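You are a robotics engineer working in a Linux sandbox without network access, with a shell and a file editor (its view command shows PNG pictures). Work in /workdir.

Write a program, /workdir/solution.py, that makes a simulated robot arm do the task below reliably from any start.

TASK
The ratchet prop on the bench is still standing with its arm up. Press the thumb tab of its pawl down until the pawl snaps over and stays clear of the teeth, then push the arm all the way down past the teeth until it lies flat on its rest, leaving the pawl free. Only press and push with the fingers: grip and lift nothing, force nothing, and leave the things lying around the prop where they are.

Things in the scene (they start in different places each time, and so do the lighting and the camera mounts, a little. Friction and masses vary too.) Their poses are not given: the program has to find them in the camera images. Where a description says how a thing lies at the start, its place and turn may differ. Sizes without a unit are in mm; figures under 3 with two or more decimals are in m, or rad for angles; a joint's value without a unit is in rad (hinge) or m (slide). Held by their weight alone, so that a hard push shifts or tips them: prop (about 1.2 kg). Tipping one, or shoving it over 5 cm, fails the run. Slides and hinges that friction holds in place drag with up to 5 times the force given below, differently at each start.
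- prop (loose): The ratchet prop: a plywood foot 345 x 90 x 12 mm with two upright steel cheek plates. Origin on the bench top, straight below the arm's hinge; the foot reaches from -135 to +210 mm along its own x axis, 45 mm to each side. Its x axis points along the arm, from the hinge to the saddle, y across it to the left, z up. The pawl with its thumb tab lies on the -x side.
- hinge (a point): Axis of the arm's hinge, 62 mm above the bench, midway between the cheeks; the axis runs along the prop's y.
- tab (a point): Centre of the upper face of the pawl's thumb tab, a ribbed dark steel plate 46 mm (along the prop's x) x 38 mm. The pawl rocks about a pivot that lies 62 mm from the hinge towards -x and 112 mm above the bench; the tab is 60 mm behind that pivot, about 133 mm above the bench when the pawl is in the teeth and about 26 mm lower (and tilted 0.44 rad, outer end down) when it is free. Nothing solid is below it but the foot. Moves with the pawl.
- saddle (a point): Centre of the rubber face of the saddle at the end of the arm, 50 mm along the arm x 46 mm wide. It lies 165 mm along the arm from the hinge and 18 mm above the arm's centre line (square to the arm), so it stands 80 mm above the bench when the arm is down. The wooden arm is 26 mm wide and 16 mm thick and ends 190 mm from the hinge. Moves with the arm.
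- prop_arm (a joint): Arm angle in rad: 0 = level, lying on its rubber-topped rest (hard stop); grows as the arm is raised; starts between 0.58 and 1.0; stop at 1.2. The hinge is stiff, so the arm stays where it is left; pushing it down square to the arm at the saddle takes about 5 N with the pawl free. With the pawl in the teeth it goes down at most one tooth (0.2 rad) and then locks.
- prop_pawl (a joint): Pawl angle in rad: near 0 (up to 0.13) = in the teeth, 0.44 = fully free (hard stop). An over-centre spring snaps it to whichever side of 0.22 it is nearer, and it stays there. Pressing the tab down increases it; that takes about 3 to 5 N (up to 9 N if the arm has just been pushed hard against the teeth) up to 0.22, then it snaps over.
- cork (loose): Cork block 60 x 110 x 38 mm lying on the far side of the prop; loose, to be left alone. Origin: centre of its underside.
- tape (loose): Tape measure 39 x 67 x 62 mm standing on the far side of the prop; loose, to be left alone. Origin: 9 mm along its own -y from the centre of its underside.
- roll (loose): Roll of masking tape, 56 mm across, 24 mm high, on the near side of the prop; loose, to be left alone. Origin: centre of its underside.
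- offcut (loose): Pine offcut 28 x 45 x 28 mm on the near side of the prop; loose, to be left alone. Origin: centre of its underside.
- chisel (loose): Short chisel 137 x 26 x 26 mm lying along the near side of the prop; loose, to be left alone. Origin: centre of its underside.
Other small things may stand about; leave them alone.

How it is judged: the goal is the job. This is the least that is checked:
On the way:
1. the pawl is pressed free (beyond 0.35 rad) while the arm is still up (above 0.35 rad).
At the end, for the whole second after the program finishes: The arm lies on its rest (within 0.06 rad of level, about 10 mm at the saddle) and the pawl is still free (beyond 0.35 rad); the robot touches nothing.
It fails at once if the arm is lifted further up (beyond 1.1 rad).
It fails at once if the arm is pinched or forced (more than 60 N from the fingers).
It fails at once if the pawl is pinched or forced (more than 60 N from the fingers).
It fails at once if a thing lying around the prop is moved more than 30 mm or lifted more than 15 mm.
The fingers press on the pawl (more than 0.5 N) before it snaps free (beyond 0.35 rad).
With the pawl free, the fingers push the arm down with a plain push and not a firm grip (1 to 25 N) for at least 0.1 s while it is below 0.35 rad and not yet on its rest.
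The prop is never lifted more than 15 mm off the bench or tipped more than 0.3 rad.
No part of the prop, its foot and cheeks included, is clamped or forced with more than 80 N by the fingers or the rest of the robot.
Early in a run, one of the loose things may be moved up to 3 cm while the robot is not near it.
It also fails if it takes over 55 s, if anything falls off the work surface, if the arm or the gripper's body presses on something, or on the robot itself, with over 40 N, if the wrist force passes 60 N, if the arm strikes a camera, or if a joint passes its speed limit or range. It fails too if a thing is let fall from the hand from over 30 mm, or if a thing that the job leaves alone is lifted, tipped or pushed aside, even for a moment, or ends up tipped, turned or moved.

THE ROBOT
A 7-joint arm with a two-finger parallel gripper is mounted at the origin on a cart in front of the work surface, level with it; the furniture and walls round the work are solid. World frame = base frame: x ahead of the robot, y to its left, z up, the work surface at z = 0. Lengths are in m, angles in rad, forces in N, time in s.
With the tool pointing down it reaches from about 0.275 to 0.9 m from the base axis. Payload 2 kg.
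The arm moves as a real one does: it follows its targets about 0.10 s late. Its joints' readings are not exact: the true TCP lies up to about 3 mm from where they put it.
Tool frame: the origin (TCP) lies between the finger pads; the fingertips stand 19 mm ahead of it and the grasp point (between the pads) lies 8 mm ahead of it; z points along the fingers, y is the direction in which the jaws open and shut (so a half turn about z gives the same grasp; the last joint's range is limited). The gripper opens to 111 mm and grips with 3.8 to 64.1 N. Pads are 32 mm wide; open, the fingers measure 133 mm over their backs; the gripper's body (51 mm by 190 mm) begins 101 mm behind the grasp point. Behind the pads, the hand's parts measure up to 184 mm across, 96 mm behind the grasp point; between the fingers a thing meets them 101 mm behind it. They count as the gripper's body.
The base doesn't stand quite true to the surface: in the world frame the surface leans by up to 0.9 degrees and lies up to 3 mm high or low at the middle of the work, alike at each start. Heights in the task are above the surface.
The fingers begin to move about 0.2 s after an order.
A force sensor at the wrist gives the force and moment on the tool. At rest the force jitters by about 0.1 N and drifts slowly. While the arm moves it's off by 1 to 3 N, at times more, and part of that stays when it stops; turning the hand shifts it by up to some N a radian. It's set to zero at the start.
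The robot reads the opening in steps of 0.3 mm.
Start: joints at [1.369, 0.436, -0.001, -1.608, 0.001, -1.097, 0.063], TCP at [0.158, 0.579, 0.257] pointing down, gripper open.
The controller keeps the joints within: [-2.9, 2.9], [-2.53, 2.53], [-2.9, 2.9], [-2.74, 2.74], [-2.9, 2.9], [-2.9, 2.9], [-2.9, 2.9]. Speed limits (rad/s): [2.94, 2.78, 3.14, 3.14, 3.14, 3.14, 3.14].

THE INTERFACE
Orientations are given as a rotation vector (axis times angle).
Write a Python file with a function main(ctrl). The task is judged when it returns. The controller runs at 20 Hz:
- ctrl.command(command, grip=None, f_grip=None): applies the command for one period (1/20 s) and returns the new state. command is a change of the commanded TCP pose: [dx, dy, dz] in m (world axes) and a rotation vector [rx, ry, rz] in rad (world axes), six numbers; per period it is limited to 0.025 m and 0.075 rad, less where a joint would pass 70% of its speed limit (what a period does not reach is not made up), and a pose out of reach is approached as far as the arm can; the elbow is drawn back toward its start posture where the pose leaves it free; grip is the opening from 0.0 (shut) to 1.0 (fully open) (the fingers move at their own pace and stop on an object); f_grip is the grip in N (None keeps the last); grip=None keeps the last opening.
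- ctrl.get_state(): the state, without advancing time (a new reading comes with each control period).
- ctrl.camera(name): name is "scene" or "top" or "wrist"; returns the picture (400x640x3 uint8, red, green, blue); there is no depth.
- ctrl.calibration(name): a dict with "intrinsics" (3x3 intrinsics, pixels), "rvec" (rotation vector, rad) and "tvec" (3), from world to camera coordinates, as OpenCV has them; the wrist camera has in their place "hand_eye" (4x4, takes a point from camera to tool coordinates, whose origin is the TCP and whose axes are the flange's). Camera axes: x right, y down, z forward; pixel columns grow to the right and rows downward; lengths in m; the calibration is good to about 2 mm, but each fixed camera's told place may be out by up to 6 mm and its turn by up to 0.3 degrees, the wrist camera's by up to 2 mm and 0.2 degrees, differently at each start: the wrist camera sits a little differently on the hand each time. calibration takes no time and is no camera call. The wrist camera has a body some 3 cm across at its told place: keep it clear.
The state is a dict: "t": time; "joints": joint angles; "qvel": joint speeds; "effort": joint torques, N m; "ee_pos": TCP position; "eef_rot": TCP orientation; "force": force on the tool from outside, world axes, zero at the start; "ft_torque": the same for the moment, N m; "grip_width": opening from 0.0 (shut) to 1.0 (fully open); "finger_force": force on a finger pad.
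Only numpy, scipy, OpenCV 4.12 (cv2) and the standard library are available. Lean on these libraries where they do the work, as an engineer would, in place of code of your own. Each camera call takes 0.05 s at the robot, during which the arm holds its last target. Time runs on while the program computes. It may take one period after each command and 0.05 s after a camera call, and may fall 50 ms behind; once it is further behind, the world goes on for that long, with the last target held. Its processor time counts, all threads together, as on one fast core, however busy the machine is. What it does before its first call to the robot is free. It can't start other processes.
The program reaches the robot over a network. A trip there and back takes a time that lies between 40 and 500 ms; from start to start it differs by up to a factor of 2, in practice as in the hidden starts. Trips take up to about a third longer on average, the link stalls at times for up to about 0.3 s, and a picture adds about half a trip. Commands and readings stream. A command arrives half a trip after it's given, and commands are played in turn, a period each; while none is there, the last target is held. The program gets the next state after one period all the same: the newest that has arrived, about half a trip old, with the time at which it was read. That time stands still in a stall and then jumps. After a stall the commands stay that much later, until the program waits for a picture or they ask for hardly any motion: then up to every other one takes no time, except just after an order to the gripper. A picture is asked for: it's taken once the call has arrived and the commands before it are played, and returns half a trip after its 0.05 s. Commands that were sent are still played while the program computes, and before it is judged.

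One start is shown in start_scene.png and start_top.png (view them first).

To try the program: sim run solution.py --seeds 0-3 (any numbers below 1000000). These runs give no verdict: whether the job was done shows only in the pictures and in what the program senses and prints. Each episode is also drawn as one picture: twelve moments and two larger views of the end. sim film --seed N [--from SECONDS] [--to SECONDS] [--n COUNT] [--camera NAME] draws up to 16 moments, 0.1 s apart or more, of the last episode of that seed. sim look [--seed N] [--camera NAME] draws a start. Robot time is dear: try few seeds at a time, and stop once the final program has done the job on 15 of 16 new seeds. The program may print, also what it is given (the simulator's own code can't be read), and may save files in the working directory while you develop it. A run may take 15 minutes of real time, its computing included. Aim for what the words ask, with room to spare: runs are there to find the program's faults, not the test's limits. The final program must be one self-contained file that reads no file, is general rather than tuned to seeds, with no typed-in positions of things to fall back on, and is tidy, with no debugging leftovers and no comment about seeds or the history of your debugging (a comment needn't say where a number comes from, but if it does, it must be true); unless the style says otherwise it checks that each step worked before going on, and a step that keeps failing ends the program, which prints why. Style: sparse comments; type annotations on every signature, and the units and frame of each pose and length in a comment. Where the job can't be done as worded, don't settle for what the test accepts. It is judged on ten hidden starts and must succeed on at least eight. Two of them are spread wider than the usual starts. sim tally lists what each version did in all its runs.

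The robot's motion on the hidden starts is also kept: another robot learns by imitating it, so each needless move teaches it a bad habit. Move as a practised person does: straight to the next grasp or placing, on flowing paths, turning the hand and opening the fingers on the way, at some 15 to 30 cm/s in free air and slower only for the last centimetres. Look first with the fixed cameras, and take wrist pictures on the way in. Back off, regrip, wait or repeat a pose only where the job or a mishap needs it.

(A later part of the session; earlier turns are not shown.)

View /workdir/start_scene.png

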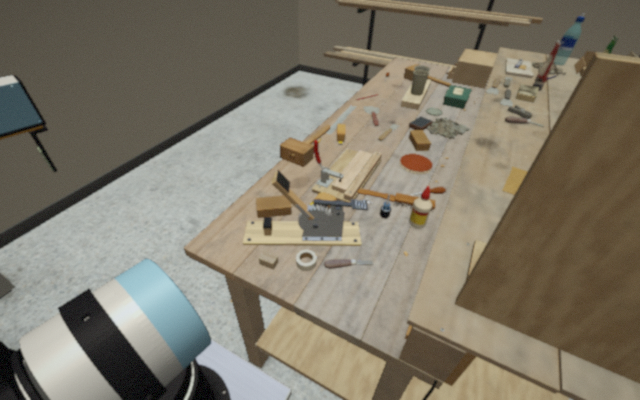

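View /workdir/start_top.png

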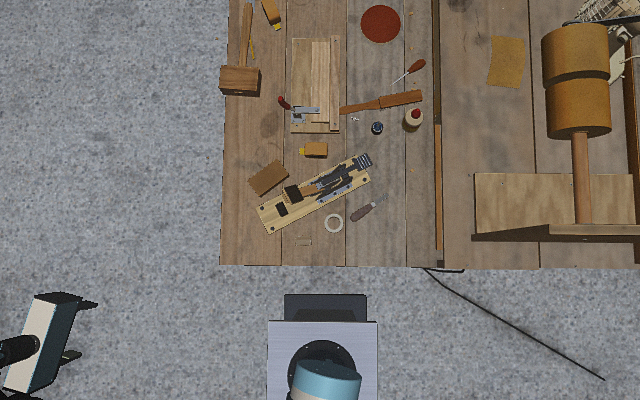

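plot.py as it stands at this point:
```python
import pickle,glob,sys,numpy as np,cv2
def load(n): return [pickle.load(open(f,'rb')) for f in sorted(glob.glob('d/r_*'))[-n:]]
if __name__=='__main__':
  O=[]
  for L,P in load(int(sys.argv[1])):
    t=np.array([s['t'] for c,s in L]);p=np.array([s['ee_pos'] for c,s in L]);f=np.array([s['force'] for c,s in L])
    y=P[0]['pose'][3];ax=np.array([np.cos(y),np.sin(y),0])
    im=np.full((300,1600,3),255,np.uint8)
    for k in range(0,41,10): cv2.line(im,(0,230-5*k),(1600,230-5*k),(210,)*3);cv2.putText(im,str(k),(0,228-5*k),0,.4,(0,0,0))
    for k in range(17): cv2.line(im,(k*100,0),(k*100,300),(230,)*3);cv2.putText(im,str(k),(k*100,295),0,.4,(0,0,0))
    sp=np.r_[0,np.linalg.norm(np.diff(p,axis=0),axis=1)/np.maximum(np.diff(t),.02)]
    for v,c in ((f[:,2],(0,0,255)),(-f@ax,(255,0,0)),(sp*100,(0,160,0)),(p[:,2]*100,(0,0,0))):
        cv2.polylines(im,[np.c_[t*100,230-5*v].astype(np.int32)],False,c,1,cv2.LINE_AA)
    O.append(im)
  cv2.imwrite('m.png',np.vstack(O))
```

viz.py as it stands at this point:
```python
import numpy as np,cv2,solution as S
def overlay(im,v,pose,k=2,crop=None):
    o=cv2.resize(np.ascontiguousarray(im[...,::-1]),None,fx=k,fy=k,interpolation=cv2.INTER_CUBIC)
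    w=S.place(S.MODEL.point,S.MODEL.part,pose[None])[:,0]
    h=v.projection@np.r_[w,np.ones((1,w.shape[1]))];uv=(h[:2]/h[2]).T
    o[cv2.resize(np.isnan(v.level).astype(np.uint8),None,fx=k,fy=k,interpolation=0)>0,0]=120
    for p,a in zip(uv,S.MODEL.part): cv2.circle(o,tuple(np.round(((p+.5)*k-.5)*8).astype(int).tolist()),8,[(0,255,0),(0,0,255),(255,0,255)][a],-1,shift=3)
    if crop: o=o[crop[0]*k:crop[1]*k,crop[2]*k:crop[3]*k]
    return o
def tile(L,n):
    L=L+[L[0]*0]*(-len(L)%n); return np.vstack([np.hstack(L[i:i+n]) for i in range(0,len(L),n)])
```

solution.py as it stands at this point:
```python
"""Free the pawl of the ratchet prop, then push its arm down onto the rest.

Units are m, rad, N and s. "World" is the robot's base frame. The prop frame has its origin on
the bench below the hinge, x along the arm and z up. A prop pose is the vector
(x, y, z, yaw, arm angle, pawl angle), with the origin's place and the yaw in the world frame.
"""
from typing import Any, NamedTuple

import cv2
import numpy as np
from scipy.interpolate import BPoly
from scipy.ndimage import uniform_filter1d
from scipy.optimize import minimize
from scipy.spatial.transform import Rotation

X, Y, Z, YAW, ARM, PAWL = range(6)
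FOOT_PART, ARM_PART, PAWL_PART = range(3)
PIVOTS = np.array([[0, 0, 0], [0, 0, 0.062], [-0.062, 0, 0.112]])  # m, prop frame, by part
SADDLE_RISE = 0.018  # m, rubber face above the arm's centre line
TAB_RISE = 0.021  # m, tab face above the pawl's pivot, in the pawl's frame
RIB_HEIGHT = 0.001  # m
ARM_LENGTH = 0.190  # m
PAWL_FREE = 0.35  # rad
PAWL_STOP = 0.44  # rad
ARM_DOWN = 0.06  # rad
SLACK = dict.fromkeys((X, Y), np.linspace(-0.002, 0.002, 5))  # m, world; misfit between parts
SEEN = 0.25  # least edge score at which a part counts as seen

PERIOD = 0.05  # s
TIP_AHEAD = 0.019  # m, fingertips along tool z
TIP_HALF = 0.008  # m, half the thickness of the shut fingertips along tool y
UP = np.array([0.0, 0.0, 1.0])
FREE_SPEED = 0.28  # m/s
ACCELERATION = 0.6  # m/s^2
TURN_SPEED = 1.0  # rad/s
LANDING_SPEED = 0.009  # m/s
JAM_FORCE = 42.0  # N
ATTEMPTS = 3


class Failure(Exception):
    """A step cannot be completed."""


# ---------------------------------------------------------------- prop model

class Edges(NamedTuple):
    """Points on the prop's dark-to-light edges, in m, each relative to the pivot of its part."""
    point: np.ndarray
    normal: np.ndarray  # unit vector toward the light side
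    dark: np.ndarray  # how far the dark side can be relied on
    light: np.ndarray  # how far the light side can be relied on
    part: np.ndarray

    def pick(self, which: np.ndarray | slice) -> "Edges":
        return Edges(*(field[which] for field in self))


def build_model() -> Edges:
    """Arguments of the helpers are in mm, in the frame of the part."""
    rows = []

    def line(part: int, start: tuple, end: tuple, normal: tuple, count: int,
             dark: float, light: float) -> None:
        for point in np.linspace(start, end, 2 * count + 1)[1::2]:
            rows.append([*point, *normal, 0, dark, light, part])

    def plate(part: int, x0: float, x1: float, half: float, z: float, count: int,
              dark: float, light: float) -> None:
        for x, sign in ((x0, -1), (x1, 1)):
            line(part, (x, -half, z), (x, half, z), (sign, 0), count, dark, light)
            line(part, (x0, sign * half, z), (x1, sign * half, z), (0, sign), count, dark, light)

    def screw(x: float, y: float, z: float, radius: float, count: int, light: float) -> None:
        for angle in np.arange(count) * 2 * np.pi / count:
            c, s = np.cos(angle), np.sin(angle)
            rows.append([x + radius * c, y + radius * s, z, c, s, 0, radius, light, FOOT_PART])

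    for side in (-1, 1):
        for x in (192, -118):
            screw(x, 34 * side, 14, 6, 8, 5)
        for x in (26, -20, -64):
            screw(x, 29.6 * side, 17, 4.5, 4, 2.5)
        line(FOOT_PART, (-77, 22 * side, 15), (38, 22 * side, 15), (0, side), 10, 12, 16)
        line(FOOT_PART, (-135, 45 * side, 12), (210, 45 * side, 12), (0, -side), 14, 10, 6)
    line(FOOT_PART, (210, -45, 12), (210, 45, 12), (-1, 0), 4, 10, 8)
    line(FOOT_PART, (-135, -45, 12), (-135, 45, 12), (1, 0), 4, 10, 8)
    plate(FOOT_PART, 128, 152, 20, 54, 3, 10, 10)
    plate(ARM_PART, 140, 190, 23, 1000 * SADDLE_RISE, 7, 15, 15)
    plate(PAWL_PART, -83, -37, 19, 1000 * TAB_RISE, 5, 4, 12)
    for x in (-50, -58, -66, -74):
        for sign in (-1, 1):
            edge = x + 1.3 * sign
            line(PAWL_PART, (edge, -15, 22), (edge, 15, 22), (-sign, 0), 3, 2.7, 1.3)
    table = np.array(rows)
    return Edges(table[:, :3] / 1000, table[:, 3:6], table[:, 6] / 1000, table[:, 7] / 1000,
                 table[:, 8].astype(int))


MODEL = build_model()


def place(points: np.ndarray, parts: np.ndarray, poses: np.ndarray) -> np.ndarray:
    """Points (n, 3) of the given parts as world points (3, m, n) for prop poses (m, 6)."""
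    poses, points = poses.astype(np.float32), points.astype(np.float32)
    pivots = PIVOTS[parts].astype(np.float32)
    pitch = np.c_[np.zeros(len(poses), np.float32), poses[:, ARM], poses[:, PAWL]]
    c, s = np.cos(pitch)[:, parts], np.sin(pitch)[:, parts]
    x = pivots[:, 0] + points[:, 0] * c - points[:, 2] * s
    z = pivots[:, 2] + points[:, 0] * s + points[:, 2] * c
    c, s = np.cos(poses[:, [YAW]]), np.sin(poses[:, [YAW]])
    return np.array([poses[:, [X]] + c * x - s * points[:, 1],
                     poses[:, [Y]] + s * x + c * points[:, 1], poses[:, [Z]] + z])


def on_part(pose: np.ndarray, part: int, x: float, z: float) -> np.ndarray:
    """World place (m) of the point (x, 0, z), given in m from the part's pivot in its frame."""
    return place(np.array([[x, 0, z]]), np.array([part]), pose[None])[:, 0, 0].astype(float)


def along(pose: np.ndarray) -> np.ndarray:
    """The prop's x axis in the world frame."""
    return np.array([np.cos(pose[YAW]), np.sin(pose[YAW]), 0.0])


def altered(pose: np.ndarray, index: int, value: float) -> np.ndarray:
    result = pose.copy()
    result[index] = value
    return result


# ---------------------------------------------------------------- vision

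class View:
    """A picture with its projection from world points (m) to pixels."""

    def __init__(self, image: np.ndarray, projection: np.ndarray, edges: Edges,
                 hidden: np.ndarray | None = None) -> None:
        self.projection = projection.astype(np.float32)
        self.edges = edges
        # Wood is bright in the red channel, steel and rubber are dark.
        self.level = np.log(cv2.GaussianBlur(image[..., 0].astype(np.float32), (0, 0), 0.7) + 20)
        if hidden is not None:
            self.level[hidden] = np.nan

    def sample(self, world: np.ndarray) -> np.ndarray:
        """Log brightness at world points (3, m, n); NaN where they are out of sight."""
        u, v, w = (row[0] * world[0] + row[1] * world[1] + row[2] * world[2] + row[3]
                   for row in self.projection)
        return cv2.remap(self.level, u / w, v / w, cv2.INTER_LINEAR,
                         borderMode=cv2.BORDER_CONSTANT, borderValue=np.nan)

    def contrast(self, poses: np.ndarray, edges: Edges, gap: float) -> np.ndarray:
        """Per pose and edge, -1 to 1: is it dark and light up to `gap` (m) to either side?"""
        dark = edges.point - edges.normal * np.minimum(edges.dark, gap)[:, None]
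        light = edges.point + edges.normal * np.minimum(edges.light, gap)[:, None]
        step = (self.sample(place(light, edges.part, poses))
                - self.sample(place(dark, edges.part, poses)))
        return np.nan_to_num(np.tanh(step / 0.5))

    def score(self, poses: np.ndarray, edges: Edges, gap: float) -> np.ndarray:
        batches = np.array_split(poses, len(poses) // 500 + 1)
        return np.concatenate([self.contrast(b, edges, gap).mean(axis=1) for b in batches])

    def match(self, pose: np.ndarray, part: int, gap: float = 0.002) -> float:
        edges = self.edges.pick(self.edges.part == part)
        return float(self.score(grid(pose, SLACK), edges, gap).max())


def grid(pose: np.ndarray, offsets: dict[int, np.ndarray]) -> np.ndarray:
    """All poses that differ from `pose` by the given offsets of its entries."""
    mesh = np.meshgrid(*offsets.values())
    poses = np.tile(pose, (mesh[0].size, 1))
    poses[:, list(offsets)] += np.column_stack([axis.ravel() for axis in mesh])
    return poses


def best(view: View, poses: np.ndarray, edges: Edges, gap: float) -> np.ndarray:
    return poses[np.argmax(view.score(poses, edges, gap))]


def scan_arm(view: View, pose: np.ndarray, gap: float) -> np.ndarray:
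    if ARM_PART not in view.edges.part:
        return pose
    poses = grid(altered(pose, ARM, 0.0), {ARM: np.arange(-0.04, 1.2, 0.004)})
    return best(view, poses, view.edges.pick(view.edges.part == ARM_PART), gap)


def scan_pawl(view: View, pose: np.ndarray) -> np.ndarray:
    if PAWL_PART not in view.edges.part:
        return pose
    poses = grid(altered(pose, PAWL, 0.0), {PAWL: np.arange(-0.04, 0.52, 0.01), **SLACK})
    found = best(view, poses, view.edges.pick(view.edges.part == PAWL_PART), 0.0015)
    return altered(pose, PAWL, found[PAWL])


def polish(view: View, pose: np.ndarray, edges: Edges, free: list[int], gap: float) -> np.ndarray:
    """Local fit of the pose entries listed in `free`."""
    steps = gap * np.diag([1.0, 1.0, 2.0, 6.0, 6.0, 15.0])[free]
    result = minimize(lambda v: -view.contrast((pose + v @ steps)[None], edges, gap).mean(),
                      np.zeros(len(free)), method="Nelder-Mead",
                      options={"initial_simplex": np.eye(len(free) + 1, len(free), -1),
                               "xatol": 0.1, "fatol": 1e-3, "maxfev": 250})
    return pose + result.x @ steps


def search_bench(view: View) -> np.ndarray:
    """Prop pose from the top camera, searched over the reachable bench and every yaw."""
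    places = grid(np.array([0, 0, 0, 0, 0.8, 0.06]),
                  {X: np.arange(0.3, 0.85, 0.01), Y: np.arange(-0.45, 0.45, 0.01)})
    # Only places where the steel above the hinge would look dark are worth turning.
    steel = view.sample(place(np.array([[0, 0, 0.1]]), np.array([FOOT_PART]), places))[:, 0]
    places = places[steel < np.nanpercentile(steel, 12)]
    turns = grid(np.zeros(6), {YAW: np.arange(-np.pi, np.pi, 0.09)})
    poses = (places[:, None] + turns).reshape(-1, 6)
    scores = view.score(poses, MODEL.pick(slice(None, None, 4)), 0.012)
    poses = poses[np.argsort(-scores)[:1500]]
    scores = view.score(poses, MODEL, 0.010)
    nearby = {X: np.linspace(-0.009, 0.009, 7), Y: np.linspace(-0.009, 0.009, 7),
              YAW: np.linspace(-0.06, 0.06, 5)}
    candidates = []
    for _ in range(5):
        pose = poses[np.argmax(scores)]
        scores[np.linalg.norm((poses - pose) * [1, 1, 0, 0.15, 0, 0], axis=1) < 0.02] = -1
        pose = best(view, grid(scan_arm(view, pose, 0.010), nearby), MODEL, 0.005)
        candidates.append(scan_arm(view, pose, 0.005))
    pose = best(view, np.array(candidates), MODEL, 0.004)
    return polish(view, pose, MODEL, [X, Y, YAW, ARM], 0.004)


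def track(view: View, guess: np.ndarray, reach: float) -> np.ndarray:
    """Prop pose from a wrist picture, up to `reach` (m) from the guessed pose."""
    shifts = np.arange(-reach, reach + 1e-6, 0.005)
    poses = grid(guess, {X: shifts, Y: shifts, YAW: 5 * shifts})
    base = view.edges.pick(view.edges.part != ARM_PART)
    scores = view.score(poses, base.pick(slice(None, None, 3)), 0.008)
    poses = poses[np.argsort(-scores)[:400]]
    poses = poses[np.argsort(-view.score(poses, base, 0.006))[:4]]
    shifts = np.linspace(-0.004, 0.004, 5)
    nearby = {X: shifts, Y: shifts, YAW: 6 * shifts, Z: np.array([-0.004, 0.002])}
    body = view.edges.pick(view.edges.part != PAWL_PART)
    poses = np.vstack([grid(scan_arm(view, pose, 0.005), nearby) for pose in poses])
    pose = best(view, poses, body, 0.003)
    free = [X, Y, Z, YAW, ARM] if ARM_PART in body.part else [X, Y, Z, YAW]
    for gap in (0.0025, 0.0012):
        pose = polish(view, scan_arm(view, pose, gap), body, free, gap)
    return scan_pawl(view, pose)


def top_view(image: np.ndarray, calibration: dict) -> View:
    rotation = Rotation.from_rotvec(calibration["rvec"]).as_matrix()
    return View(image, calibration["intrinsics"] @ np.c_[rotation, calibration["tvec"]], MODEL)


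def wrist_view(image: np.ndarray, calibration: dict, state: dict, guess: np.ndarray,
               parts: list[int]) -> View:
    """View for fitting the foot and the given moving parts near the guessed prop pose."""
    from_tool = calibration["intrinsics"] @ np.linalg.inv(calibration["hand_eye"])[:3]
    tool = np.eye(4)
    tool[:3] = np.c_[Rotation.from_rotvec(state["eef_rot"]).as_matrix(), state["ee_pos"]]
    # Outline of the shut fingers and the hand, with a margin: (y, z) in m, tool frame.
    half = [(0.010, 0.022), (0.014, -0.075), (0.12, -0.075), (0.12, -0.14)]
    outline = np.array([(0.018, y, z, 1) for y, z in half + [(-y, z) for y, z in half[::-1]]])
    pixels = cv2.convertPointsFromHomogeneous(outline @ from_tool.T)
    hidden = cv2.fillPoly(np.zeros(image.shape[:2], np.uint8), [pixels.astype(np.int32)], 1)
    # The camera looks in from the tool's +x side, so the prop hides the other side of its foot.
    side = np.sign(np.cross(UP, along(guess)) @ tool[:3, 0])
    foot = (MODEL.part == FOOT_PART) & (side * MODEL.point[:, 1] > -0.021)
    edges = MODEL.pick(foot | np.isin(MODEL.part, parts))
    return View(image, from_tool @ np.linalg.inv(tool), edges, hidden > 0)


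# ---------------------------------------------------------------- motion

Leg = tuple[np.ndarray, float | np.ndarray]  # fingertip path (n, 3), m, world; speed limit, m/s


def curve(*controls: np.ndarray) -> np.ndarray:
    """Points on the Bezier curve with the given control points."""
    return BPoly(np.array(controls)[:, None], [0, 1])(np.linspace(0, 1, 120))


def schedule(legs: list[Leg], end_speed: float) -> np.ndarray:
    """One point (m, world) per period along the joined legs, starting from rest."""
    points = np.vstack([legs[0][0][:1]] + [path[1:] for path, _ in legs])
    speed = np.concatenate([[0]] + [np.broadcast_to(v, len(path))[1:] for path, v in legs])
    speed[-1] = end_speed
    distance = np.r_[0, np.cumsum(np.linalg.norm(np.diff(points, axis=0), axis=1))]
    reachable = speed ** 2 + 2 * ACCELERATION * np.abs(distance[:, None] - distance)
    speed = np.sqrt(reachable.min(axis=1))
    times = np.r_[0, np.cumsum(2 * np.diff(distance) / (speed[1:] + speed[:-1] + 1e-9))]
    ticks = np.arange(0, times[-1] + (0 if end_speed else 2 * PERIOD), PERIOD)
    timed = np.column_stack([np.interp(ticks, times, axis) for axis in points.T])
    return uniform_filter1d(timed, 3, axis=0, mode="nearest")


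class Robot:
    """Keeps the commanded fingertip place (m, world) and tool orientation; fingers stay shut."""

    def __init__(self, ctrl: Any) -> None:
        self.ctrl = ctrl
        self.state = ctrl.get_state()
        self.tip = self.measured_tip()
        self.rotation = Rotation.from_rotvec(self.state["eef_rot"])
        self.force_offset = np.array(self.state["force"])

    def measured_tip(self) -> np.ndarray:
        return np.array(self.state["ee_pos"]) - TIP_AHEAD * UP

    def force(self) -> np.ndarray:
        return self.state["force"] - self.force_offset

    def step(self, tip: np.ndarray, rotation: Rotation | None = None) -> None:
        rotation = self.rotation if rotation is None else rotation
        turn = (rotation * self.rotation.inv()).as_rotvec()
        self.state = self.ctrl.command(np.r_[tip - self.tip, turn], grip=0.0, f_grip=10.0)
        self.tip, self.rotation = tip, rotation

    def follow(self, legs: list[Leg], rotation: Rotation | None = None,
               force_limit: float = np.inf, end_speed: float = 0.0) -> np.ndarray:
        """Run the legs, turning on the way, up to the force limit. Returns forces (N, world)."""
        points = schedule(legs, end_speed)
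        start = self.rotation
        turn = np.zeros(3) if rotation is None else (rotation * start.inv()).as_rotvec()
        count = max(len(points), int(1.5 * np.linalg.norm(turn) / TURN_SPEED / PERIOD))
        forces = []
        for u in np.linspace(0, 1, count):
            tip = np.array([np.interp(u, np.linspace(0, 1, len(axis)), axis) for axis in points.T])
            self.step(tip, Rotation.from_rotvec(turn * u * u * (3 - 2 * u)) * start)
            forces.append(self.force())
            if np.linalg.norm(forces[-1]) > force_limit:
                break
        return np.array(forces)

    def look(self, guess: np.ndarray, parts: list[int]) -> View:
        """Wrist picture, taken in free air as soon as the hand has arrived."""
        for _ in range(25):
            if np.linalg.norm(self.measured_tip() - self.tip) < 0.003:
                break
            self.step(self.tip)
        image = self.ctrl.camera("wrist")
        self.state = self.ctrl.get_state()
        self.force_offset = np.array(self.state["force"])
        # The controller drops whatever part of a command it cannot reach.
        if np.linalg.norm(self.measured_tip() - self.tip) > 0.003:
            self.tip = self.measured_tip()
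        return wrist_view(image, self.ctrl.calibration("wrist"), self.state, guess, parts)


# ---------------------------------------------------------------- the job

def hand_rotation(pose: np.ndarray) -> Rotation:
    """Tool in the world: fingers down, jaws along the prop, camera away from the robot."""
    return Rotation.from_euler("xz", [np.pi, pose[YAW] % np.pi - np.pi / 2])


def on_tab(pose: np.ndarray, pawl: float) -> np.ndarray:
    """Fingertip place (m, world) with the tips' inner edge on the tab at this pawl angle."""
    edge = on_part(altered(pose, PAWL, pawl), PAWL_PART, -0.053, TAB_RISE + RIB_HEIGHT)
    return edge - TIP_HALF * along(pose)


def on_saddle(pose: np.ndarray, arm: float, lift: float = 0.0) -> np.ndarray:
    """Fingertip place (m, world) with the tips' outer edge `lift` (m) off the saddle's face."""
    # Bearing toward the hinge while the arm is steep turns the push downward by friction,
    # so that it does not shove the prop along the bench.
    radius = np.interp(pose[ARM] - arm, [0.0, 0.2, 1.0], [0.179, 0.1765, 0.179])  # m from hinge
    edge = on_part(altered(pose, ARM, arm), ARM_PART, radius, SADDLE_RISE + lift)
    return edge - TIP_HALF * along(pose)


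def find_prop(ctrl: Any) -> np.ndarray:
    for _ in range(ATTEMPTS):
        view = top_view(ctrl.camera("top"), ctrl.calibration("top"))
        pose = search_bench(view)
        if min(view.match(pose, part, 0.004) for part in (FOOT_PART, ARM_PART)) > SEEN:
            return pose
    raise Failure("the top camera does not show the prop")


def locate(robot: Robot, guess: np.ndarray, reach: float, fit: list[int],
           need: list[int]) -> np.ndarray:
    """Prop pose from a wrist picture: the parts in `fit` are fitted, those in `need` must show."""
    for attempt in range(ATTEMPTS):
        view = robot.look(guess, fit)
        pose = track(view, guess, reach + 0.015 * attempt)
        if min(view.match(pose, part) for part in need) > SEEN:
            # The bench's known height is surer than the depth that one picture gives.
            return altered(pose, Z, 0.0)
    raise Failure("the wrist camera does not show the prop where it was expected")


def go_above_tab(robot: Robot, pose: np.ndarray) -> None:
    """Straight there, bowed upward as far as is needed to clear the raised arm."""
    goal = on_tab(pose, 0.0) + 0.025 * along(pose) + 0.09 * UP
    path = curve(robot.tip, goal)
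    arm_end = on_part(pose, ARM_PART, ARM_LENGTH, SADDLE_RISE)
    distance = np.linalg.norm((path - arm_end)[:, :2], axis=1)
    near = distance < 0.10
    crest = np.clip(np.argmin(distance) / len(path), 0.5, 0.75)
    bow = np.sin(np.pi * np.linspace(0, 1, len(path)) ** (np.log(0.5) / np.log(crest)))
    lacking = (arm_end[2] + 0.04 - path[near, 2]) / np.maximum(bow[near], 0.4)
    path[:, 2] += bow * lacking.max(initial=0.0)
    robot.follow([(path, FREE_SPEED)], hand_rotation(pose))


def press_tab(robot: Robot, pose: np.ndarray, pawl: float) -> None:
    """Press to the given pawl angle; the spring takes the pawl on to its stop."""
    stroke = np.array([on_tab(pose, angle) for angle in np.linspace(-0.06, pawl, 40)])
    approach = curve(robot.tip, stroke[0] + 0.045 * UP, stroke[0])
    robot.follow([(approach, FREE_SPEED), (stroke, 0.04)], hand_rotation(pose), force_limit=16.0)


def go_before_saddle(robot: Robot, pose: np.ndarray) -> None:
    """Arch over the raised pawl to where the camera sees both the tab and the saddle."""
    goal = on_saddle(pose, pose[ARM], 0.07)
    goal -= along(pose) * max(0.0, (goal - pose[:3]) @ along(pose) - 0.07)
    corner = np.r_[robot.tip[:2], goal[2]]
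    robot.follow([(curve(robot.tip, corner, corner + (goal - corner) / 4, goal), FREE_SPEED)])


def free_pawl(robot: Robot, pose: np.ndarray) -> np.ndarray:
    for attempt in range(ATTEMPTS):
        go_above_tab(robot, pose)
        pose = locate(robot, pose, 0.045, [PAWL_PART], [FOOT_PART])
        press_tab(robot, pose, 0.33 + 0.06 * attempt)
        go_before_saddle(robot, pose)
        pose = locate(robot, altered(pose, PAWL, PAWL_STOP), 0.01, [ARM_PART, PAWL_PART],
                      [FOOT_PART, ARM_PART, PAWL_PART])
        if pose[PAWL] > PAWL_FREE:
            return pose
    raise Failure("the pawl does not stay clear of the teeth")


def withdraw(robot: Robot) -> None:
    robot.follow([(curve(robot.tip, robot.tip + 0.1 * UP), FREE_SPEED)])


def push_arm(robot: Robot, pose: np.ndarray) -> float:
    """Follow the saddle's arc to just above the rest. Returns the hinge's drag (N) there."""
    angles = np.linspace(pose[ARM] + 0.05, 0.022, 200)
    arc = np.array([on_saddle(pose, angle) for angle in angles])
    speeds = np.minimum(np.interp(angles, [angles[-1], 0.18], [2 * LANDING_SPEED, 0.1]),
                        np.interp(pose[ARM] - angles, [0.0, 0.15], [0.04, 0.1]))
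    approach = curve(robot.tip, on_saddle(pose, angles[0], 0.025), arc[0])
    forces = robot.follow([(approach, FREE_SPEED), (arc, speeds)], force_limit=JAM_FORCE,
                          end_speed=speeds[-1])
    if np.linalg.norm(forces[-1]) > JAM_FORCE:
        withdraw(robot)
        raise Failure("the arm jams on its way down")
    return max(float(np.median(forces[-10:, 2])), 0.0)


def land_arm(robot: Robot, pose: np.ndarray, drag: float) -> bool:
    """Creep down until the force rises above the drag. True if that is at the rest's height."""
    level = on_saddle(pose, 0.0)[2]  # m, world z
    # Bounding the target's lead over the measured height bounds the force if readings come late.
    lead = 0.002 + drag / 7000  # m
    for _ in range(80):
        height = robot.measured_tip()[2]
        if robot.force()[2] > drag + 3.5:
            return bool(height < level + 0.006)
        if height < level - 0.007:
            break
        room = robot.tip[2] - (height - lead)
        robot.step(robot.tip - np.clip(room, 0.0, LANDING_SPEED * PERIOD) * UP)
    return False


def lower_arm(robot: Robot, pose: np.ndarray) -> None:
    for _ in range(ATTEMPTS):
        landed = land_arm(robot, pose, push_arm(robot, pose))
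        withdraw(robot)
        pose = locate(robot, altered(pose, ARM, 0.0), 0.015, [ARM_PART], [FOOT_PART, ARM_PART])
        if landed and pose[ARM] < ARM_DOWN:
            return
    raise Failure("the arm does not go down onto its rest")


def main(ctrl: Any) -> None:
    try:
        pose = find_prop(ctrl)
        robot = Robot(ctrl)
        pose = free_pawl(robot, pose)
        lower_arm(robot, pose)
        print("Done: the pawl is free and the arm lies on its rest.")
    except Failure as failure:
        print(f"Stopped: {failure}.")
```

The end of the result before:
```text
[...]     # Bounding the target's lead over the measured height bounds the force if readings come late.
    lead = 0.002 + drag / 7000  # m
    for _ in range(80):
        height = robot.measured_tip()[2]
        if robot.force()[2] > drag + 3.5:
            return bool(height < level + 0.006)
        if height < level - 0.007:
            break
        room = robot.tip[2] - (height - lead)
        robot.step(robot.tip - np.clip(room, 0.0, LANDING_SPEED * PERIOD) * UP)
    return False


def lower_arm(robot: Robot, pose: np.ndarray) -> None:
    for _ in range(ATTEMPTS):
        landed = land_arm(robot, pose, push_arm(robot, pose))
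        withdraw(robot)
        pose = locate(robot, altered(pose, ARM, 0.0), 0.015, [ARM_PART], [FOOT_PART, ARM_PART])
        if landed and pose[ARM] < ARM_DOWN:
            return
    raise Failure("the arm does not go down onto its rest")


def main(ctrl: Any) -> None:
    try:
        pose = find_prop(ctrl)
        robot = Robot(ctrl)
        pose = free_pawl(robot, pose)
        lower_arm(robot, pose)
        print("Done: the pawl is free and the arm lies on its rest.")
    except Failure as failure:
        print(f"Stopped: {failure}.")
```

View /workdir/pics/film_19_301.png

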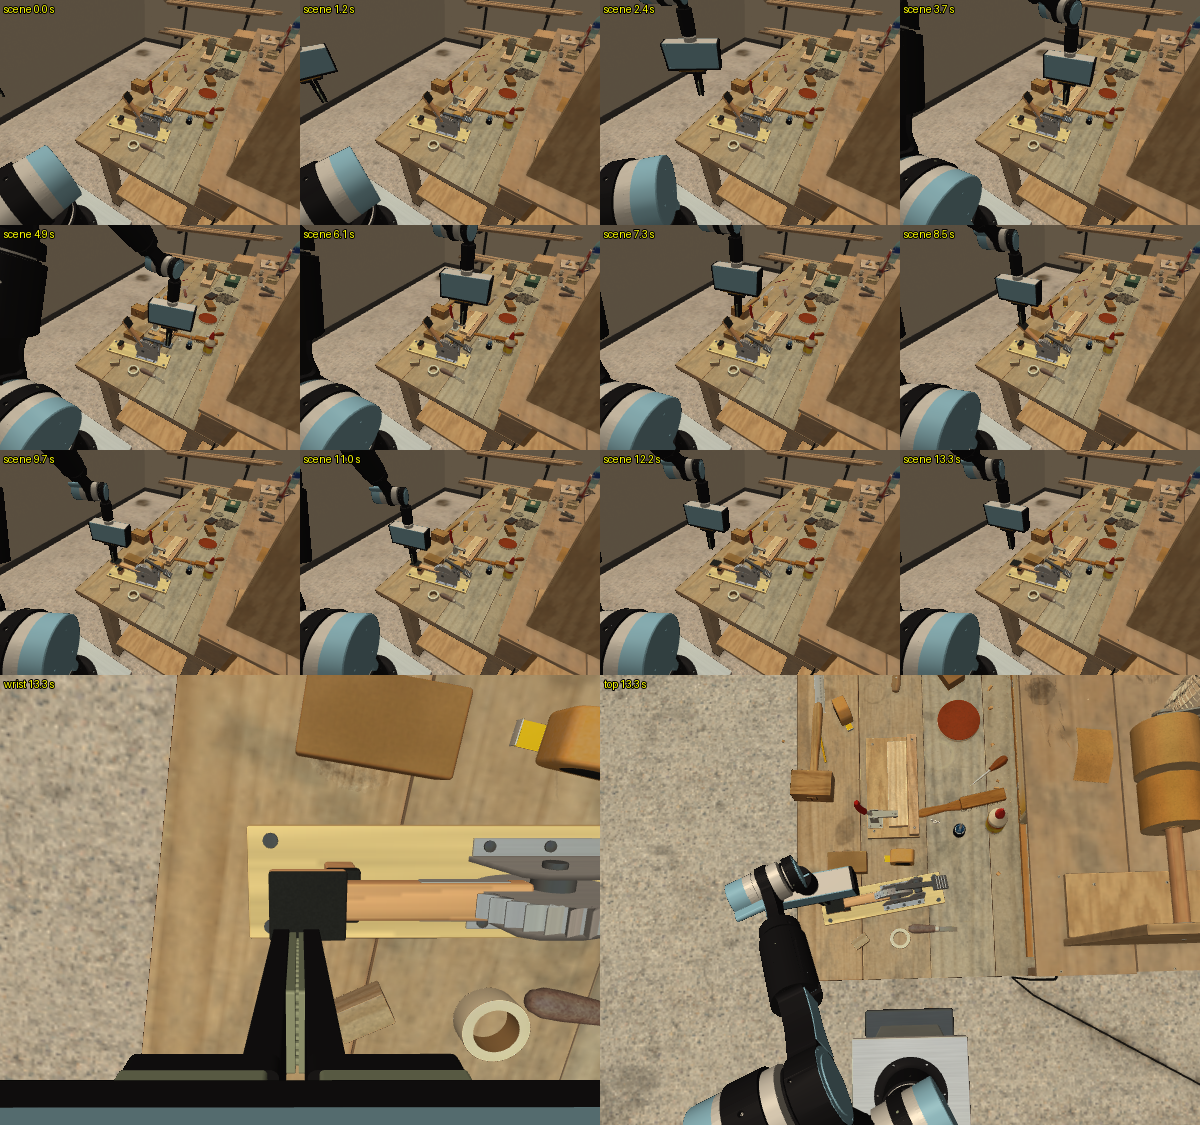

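```bash
cd /workdir; python3 - <<'E'
s=open('solution.py').read()
def rep(a,b):
    global s
    assert s.count(a)==1,a
    s=s.replace(a,b)
rep('''    lead = 0.002 + drag / 7000  # m
    for _ in range(80):
''','''    # The bound widens after a while, so that a stiff hinge cannot stall the descent.
    for lead in drag / 7000 + np.linspace(0.0005, 0.005, 80).clip(min=0.002):  # m
''')
rep("6.0, 6.0, 15.0])[free]","6.0, 6.0, 0.0])[free]")
rep('''    """Straight there, bowed upward as far as is needed to clear the raised arm."""''','''    """Straight there, bowed upward where the path passes the raised arm."""''')
open('solution.py','w').write(s)
E
cat > t6.py <<'E'
from plot import *
import solution as S
np.set_printoptions(precision=3,suppress=True,linewidth=170)
rng=np.random.default_rng(0)
for name,f in (('dim',lambda i:i*.45),('bright',lambda i:i*1.6),('haze',lambda i:i*.75+25)):
  E=[];M=[]
  for L,P in load(8):
    g=lambda p:np.clip(f(p['im'].astype(float))+rng.normal(0,3,p['im'].shape),0,255).astype(np.uint8)
    v=S.top_view(g(P[0]),P[0]['cal']);q=S.search_bench(v);E.append(q-P[0]['pose']);m=[v.match(q,k,.004) for k in (0,1)]
    for p,fit in zip(P[1:],([2],[1,2],[1])):
        v=S.wrist_view(g(p),p['cal'],p['st'],p['guess'],fit);q=S.track(v,p['guess'],p['reach']);E.append(q-p['pose']);m+=[v.match(q,k) for k in [0]+fit]
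    M.append(m)
  print(name,np.abs(E).max(0),np.min(M,0))
E
python3 t6.py; sim run solution.py --seeds 1000-1007
```

```text
dim [0.    0.    0.001 0.003 0.019 0.02 ] [0.445 0.842 0.402 0.539 0.529 0.838 0.534 0.363 0.553]
bright [0.    0.001 0.002 0.004 0.031 0.02 ] [0.477 0.896 0.402 0.633 0.518 0.92  0.614 0.399 0.613]
haze [0.    0.    0.001 0.002 0.025 0.02 ] [0.411 0.815 0.38  0.509 0.504 0.792 0.494 0.331 0.519]
seed 1000: ran (13.31 s, 0.16 s of it while the program computed)
  peaks (forces smoothed over 0.04 s; joint_speed as a share of its limit): {'wrist_N': 22.72, 'joint_speed': 0.23}
  printed:
    Done: the pawl is free and the arm lies on its rest.
seed 1001: ran (14.02 s, 0.12 s of it while the program computed)
  peaks (forces smoothed over 0.04 s; joint_speed as a share of its limit): {'wrist_N': 20.11, 'joint_speed': 0.22}
  printed:
    Done: the pawl is free and the arm lies on its rest.
seed 1002: ran (13.19 s, 0.11 s of it while the program computed)
  peaks (forces smoothed over 0.04 s; joint_speed as a share of its limit): {'wrist_N': 26.44, 'joint_speed': 0.26}
  printed:
    Done: the pawl is free and the arm lies on its rest.
seed 1003: ran (13.59 s, 0.18 s of it while the program computed)
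  peaks (forces smoothed over 0.04 s; joint_speed as a share of its limit): {'wrist_N': 28.05, 'joint_speed': 0.26}
  printed:
    Done: the pawl is free and the arm lies on its rest.
seed 1004: ran (13.04 s, 0.17 s of it while the program computed)
  peaks (forces smoothed over 0.04 s; joint_speed as a share of its limit): {'wrist_N': 24.75, 'joint_speed': 0.23}
  printed:
    Done: the pawl is free and the arm lies on its rest.
seed 1005: ran (13.08 s, 0.12 s of it while the program computed)
  peaks (forces smoothed over 0.04 s; joint_speed as a share of its limit): {'wrist_N': 23.76, 'joint_speed': 0.23}
  printed:
    Done: the pawl is free and the arm lies on its rest.
seed 1006: ran (12.78 s, 0.17 s of it while the program computed)
  peaks (forces smoothed over 0.04 s; joint_speed as a share of its limit): {'wrist_N': 19.1, 'joint_speed': 0.21}
  printed:
    Done: the pawl is free and the arm lies on its rest.
seed 1007: ran (12.76 s, 0.12 s of it while the program computed)
  peaks (forces smoothed over 0.04 s; joint_speed as a share of its limit): {'wrist_N': 15.17, 'joint_speed': 0.22}
  printed:
    Done: the pawl is free and the arm lies on its rest.
seed 1000 drawn, picture: /workdir/pics/film_27_1000.png
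seed 1001 drawn, picture: /workdir/pics/film_27_1001.png
seed 1002 drawn, picture: /workdir/pics/film_27_1002.png
seed 1003 drawn, picture: /workdir/pics/film_27_1003.png
seed 1004 drawn, picture: /workdir/pics/film_27_1004.png
seed 1005 drawn, picture: /workdir/pics/film_27_1005.png
seed 1006 drawn, picture: /workdir/pics/film_27_1006.png
seed 1007 drawn, picture: /workdir/pics/film_27_1007.png
8 run
```

```bash
cd /workdir; sim run solution.py --seeds 1008-1015 | grep -v drawn; python3 -c "
import cv2,glob,numpy as np
from viz import tile
F=sorted(glob.glob('pics/film_*_10[01][0-9].png'),key=lambda f:f[-8:]);O=[];W=[]
for f in F:
    im=cv2.imread(f)
    a=im[70:170,70:230];b=im[520:620,970:1130]
    O.append(cv2.resize(np.hstack([a,b]),None,fx=2,fy=2,interpolation=cv2.INTER_CUBIC))
    W.append(np.hstack([cv2.resize(im[675:,:600],(300,225)),im[800:1025,720:1000]]))
cv2.imwrite('m.png',tile(O,3));cv2.imwrite('m2.png',tile(W,3));print(len(F))"; sim tally | tail -20
```

View /workdir/m.png

View /workdir/m2.png

```text
seed 1008: ran (14.27 s, 0.16 s of it while the program computed)
  peaks (forces smoothed over 0.04 s; joint_speed as a share of its limit): {'wrist_N': 26.97, 'joint_speed': 0.23}
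  printed:
    Done: the pawl is free and the arm lies on its rest.
seed 1009: ran (13.02 s, 0.11 s of it while the program computed)
  peaks (forces smoothed over 0.04 s; joint_speed as a share of its limit): {'wrist_N': 22.41, 'joint_speed': 0.2}
  printed:
    Done: the pawl is free and the arm lies on its rest.
seed 1010: ran (13.64 s, 0.11 s of it while the program computed)
  peaks (forces smoothed over 0.04 s; joint_speed as a share of its limit): {'wrist_N': 25.5, 'joint_speed': 0.22}
  printed:
    Done: the pawl is free and the arm lies on its rest.
seed 1011: ran (13.77 s, 0.12 s of it while the program computed)
  peaks (forces smoothed over 0.04 s; joint_speed as a share of its limit): {'wrist_N': 18.92, 'joint_speed': 0.23}
  printed:
    Done: the pawl is free and the arm lies on its rest.
seed 1012: ran (13.25 s, 0.1 s of it while the program computed)
  peaks (forces smoothed over 0.04 s; joint_speed as a share of its limit): {'wrist_N': 21.81, 'joint_speed': 0.22}
  printed:
    Done: the pawl is free and the arm lies on its rest.
seed 1013: ran (13.6 s, 0.11 s of it while the program computed)
  peaks (forces smoothed over 0.04 s; joint_speed as a share of its limit): {'wrist_N': 21.75, 'joint_speed': 0.24}
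  printed:
    Done: the pawl is free and the arm lies on its rest.
seed 1014: ran (13.67 s, 0.3 s of it while the program computed)
  peaks (forces smoothed over 0.04 s; joint_speed as a share of its limit): {'wrist_N': 25.92, 'joint_speed': 0.22}
  printed:
    Done: the pawl is free and the arm lies on its rest.
seed 1015: ran (13.58 s, 0.11 s of it while the program computed)
  peaks (forces smoothed over 0.04 s; joint_speed as a share of its limit): {'wrist_N': 15.75, 'joint_speed': 0.24}
  printed:
    Done: the pawl is free and the arm lies on its rest.
8 run
16
version 1, probe.py: 1 runs, on seeds 0; peak wrist force 0 N, highest fall 0 mm, largest shift of a thing to be left alone 0 mm
version 2, probe.py: 1 runs, on seeds 0; peak wrist force 1 N, highest fall 0 mm, largest shift of a thing to be left alone 0 mm
version 3, dev.py: 3 runs, on seeds 0-2; peak wrist force 23 N, highest fall 0 mm, largest shift of a thing to be left alone 0 mm
version 4, dev.py: 4 runs, on seeds 3-6; peak wrist force 24 N, highest fall 0 mm, largest shift of a thing to be left alone 0 mm
version 5, fault.py: 2 runs, on seeds 7-8; peak wrist force 25 N, highest fall 0 mm, largest shift of a thing to be left alone 0 mm
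version 6, dev.py: 4 runs, on seeds 200-203; peak wrist force 26 N, highest fall 0 mm, largest shift of a thing to be left alone 0 mm
version 7, dev.py: 4 runs, on seeds 300-303; peak wrist force 22 N, highest fall 0 mm, largest shift of a thing to be left alone 0 mm
version 8, solution.py as it stands: 16 runs, on seeds 1000-1015; peak wrist force 28 N, highest fall 0 mm, largest shift of a thing to be left alone 0 mm
```

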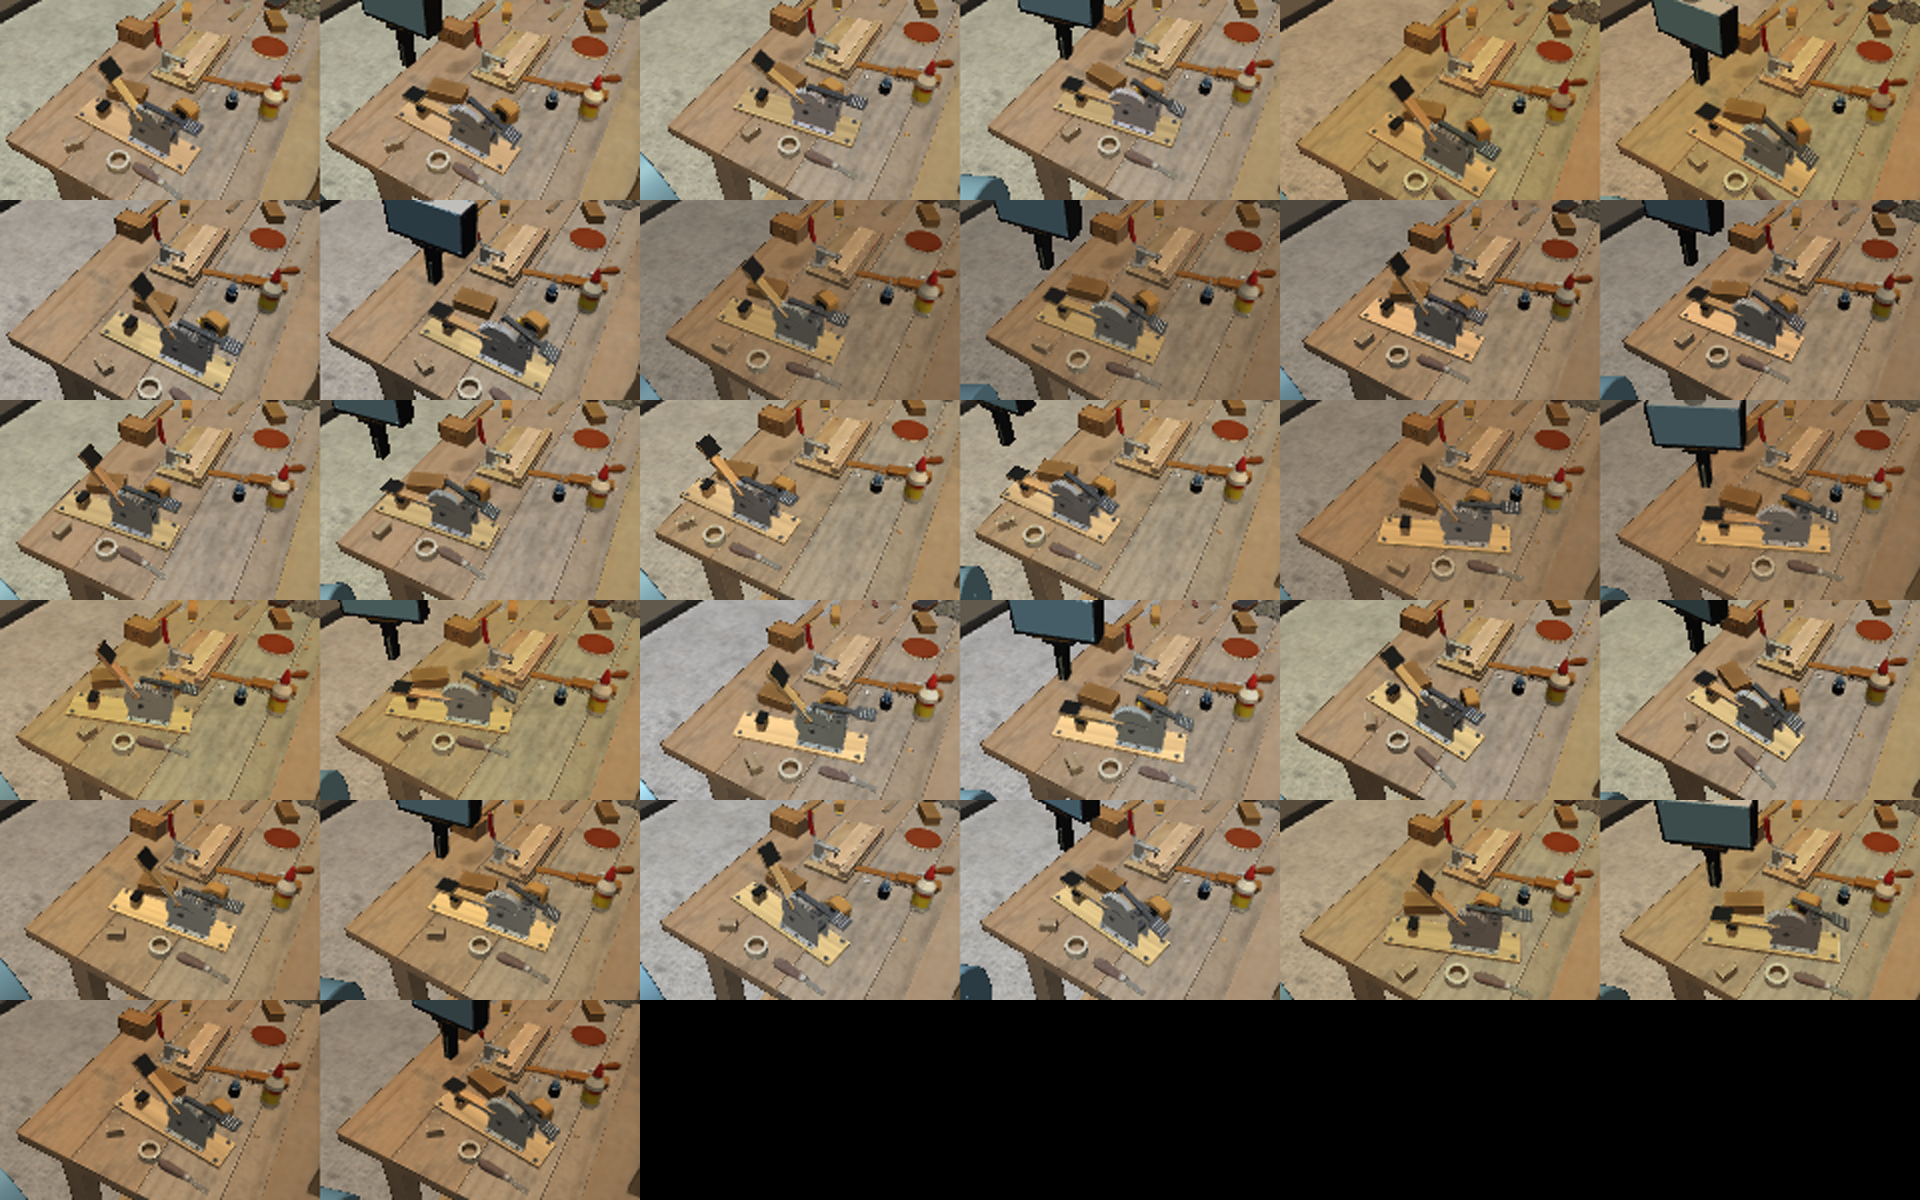

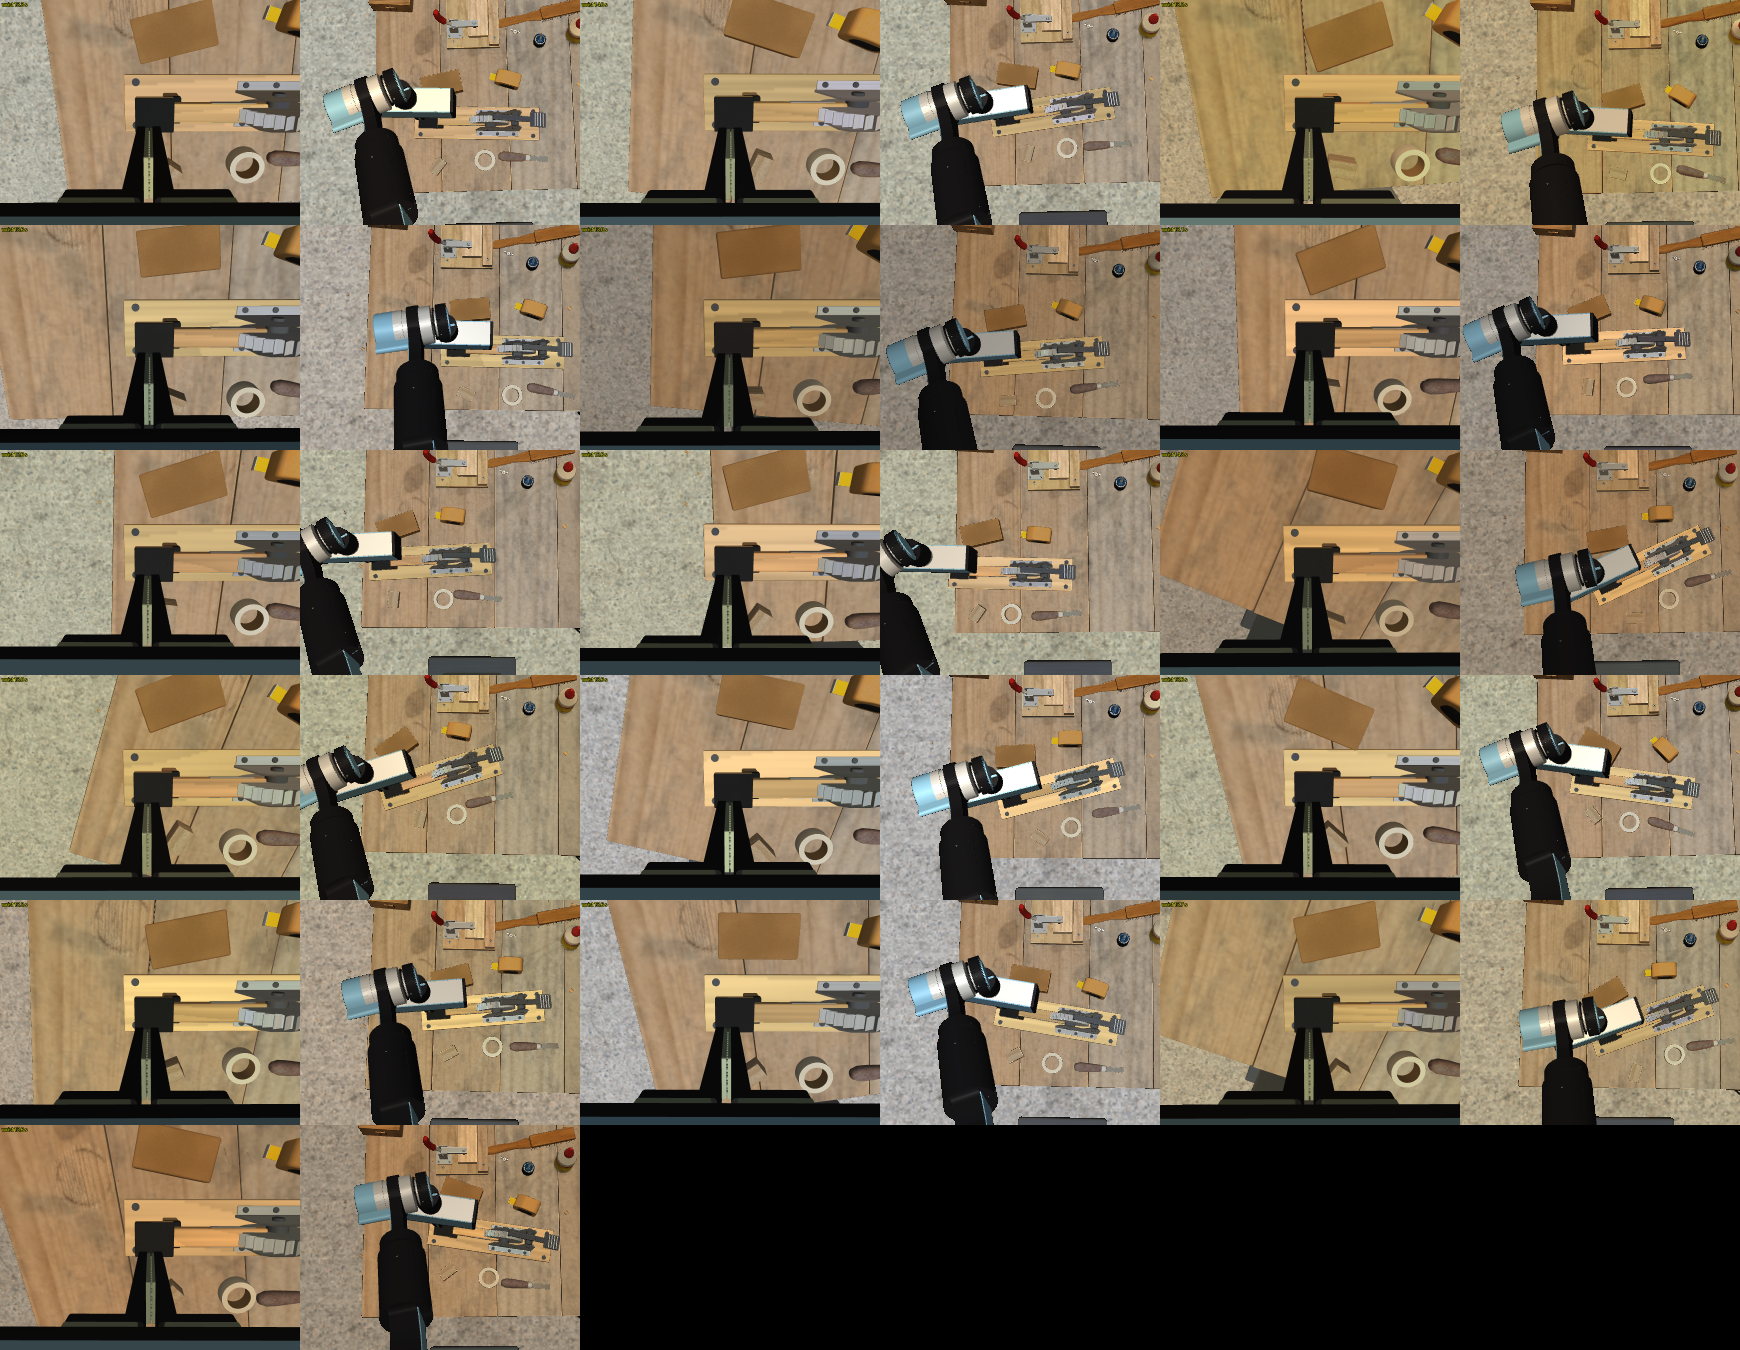

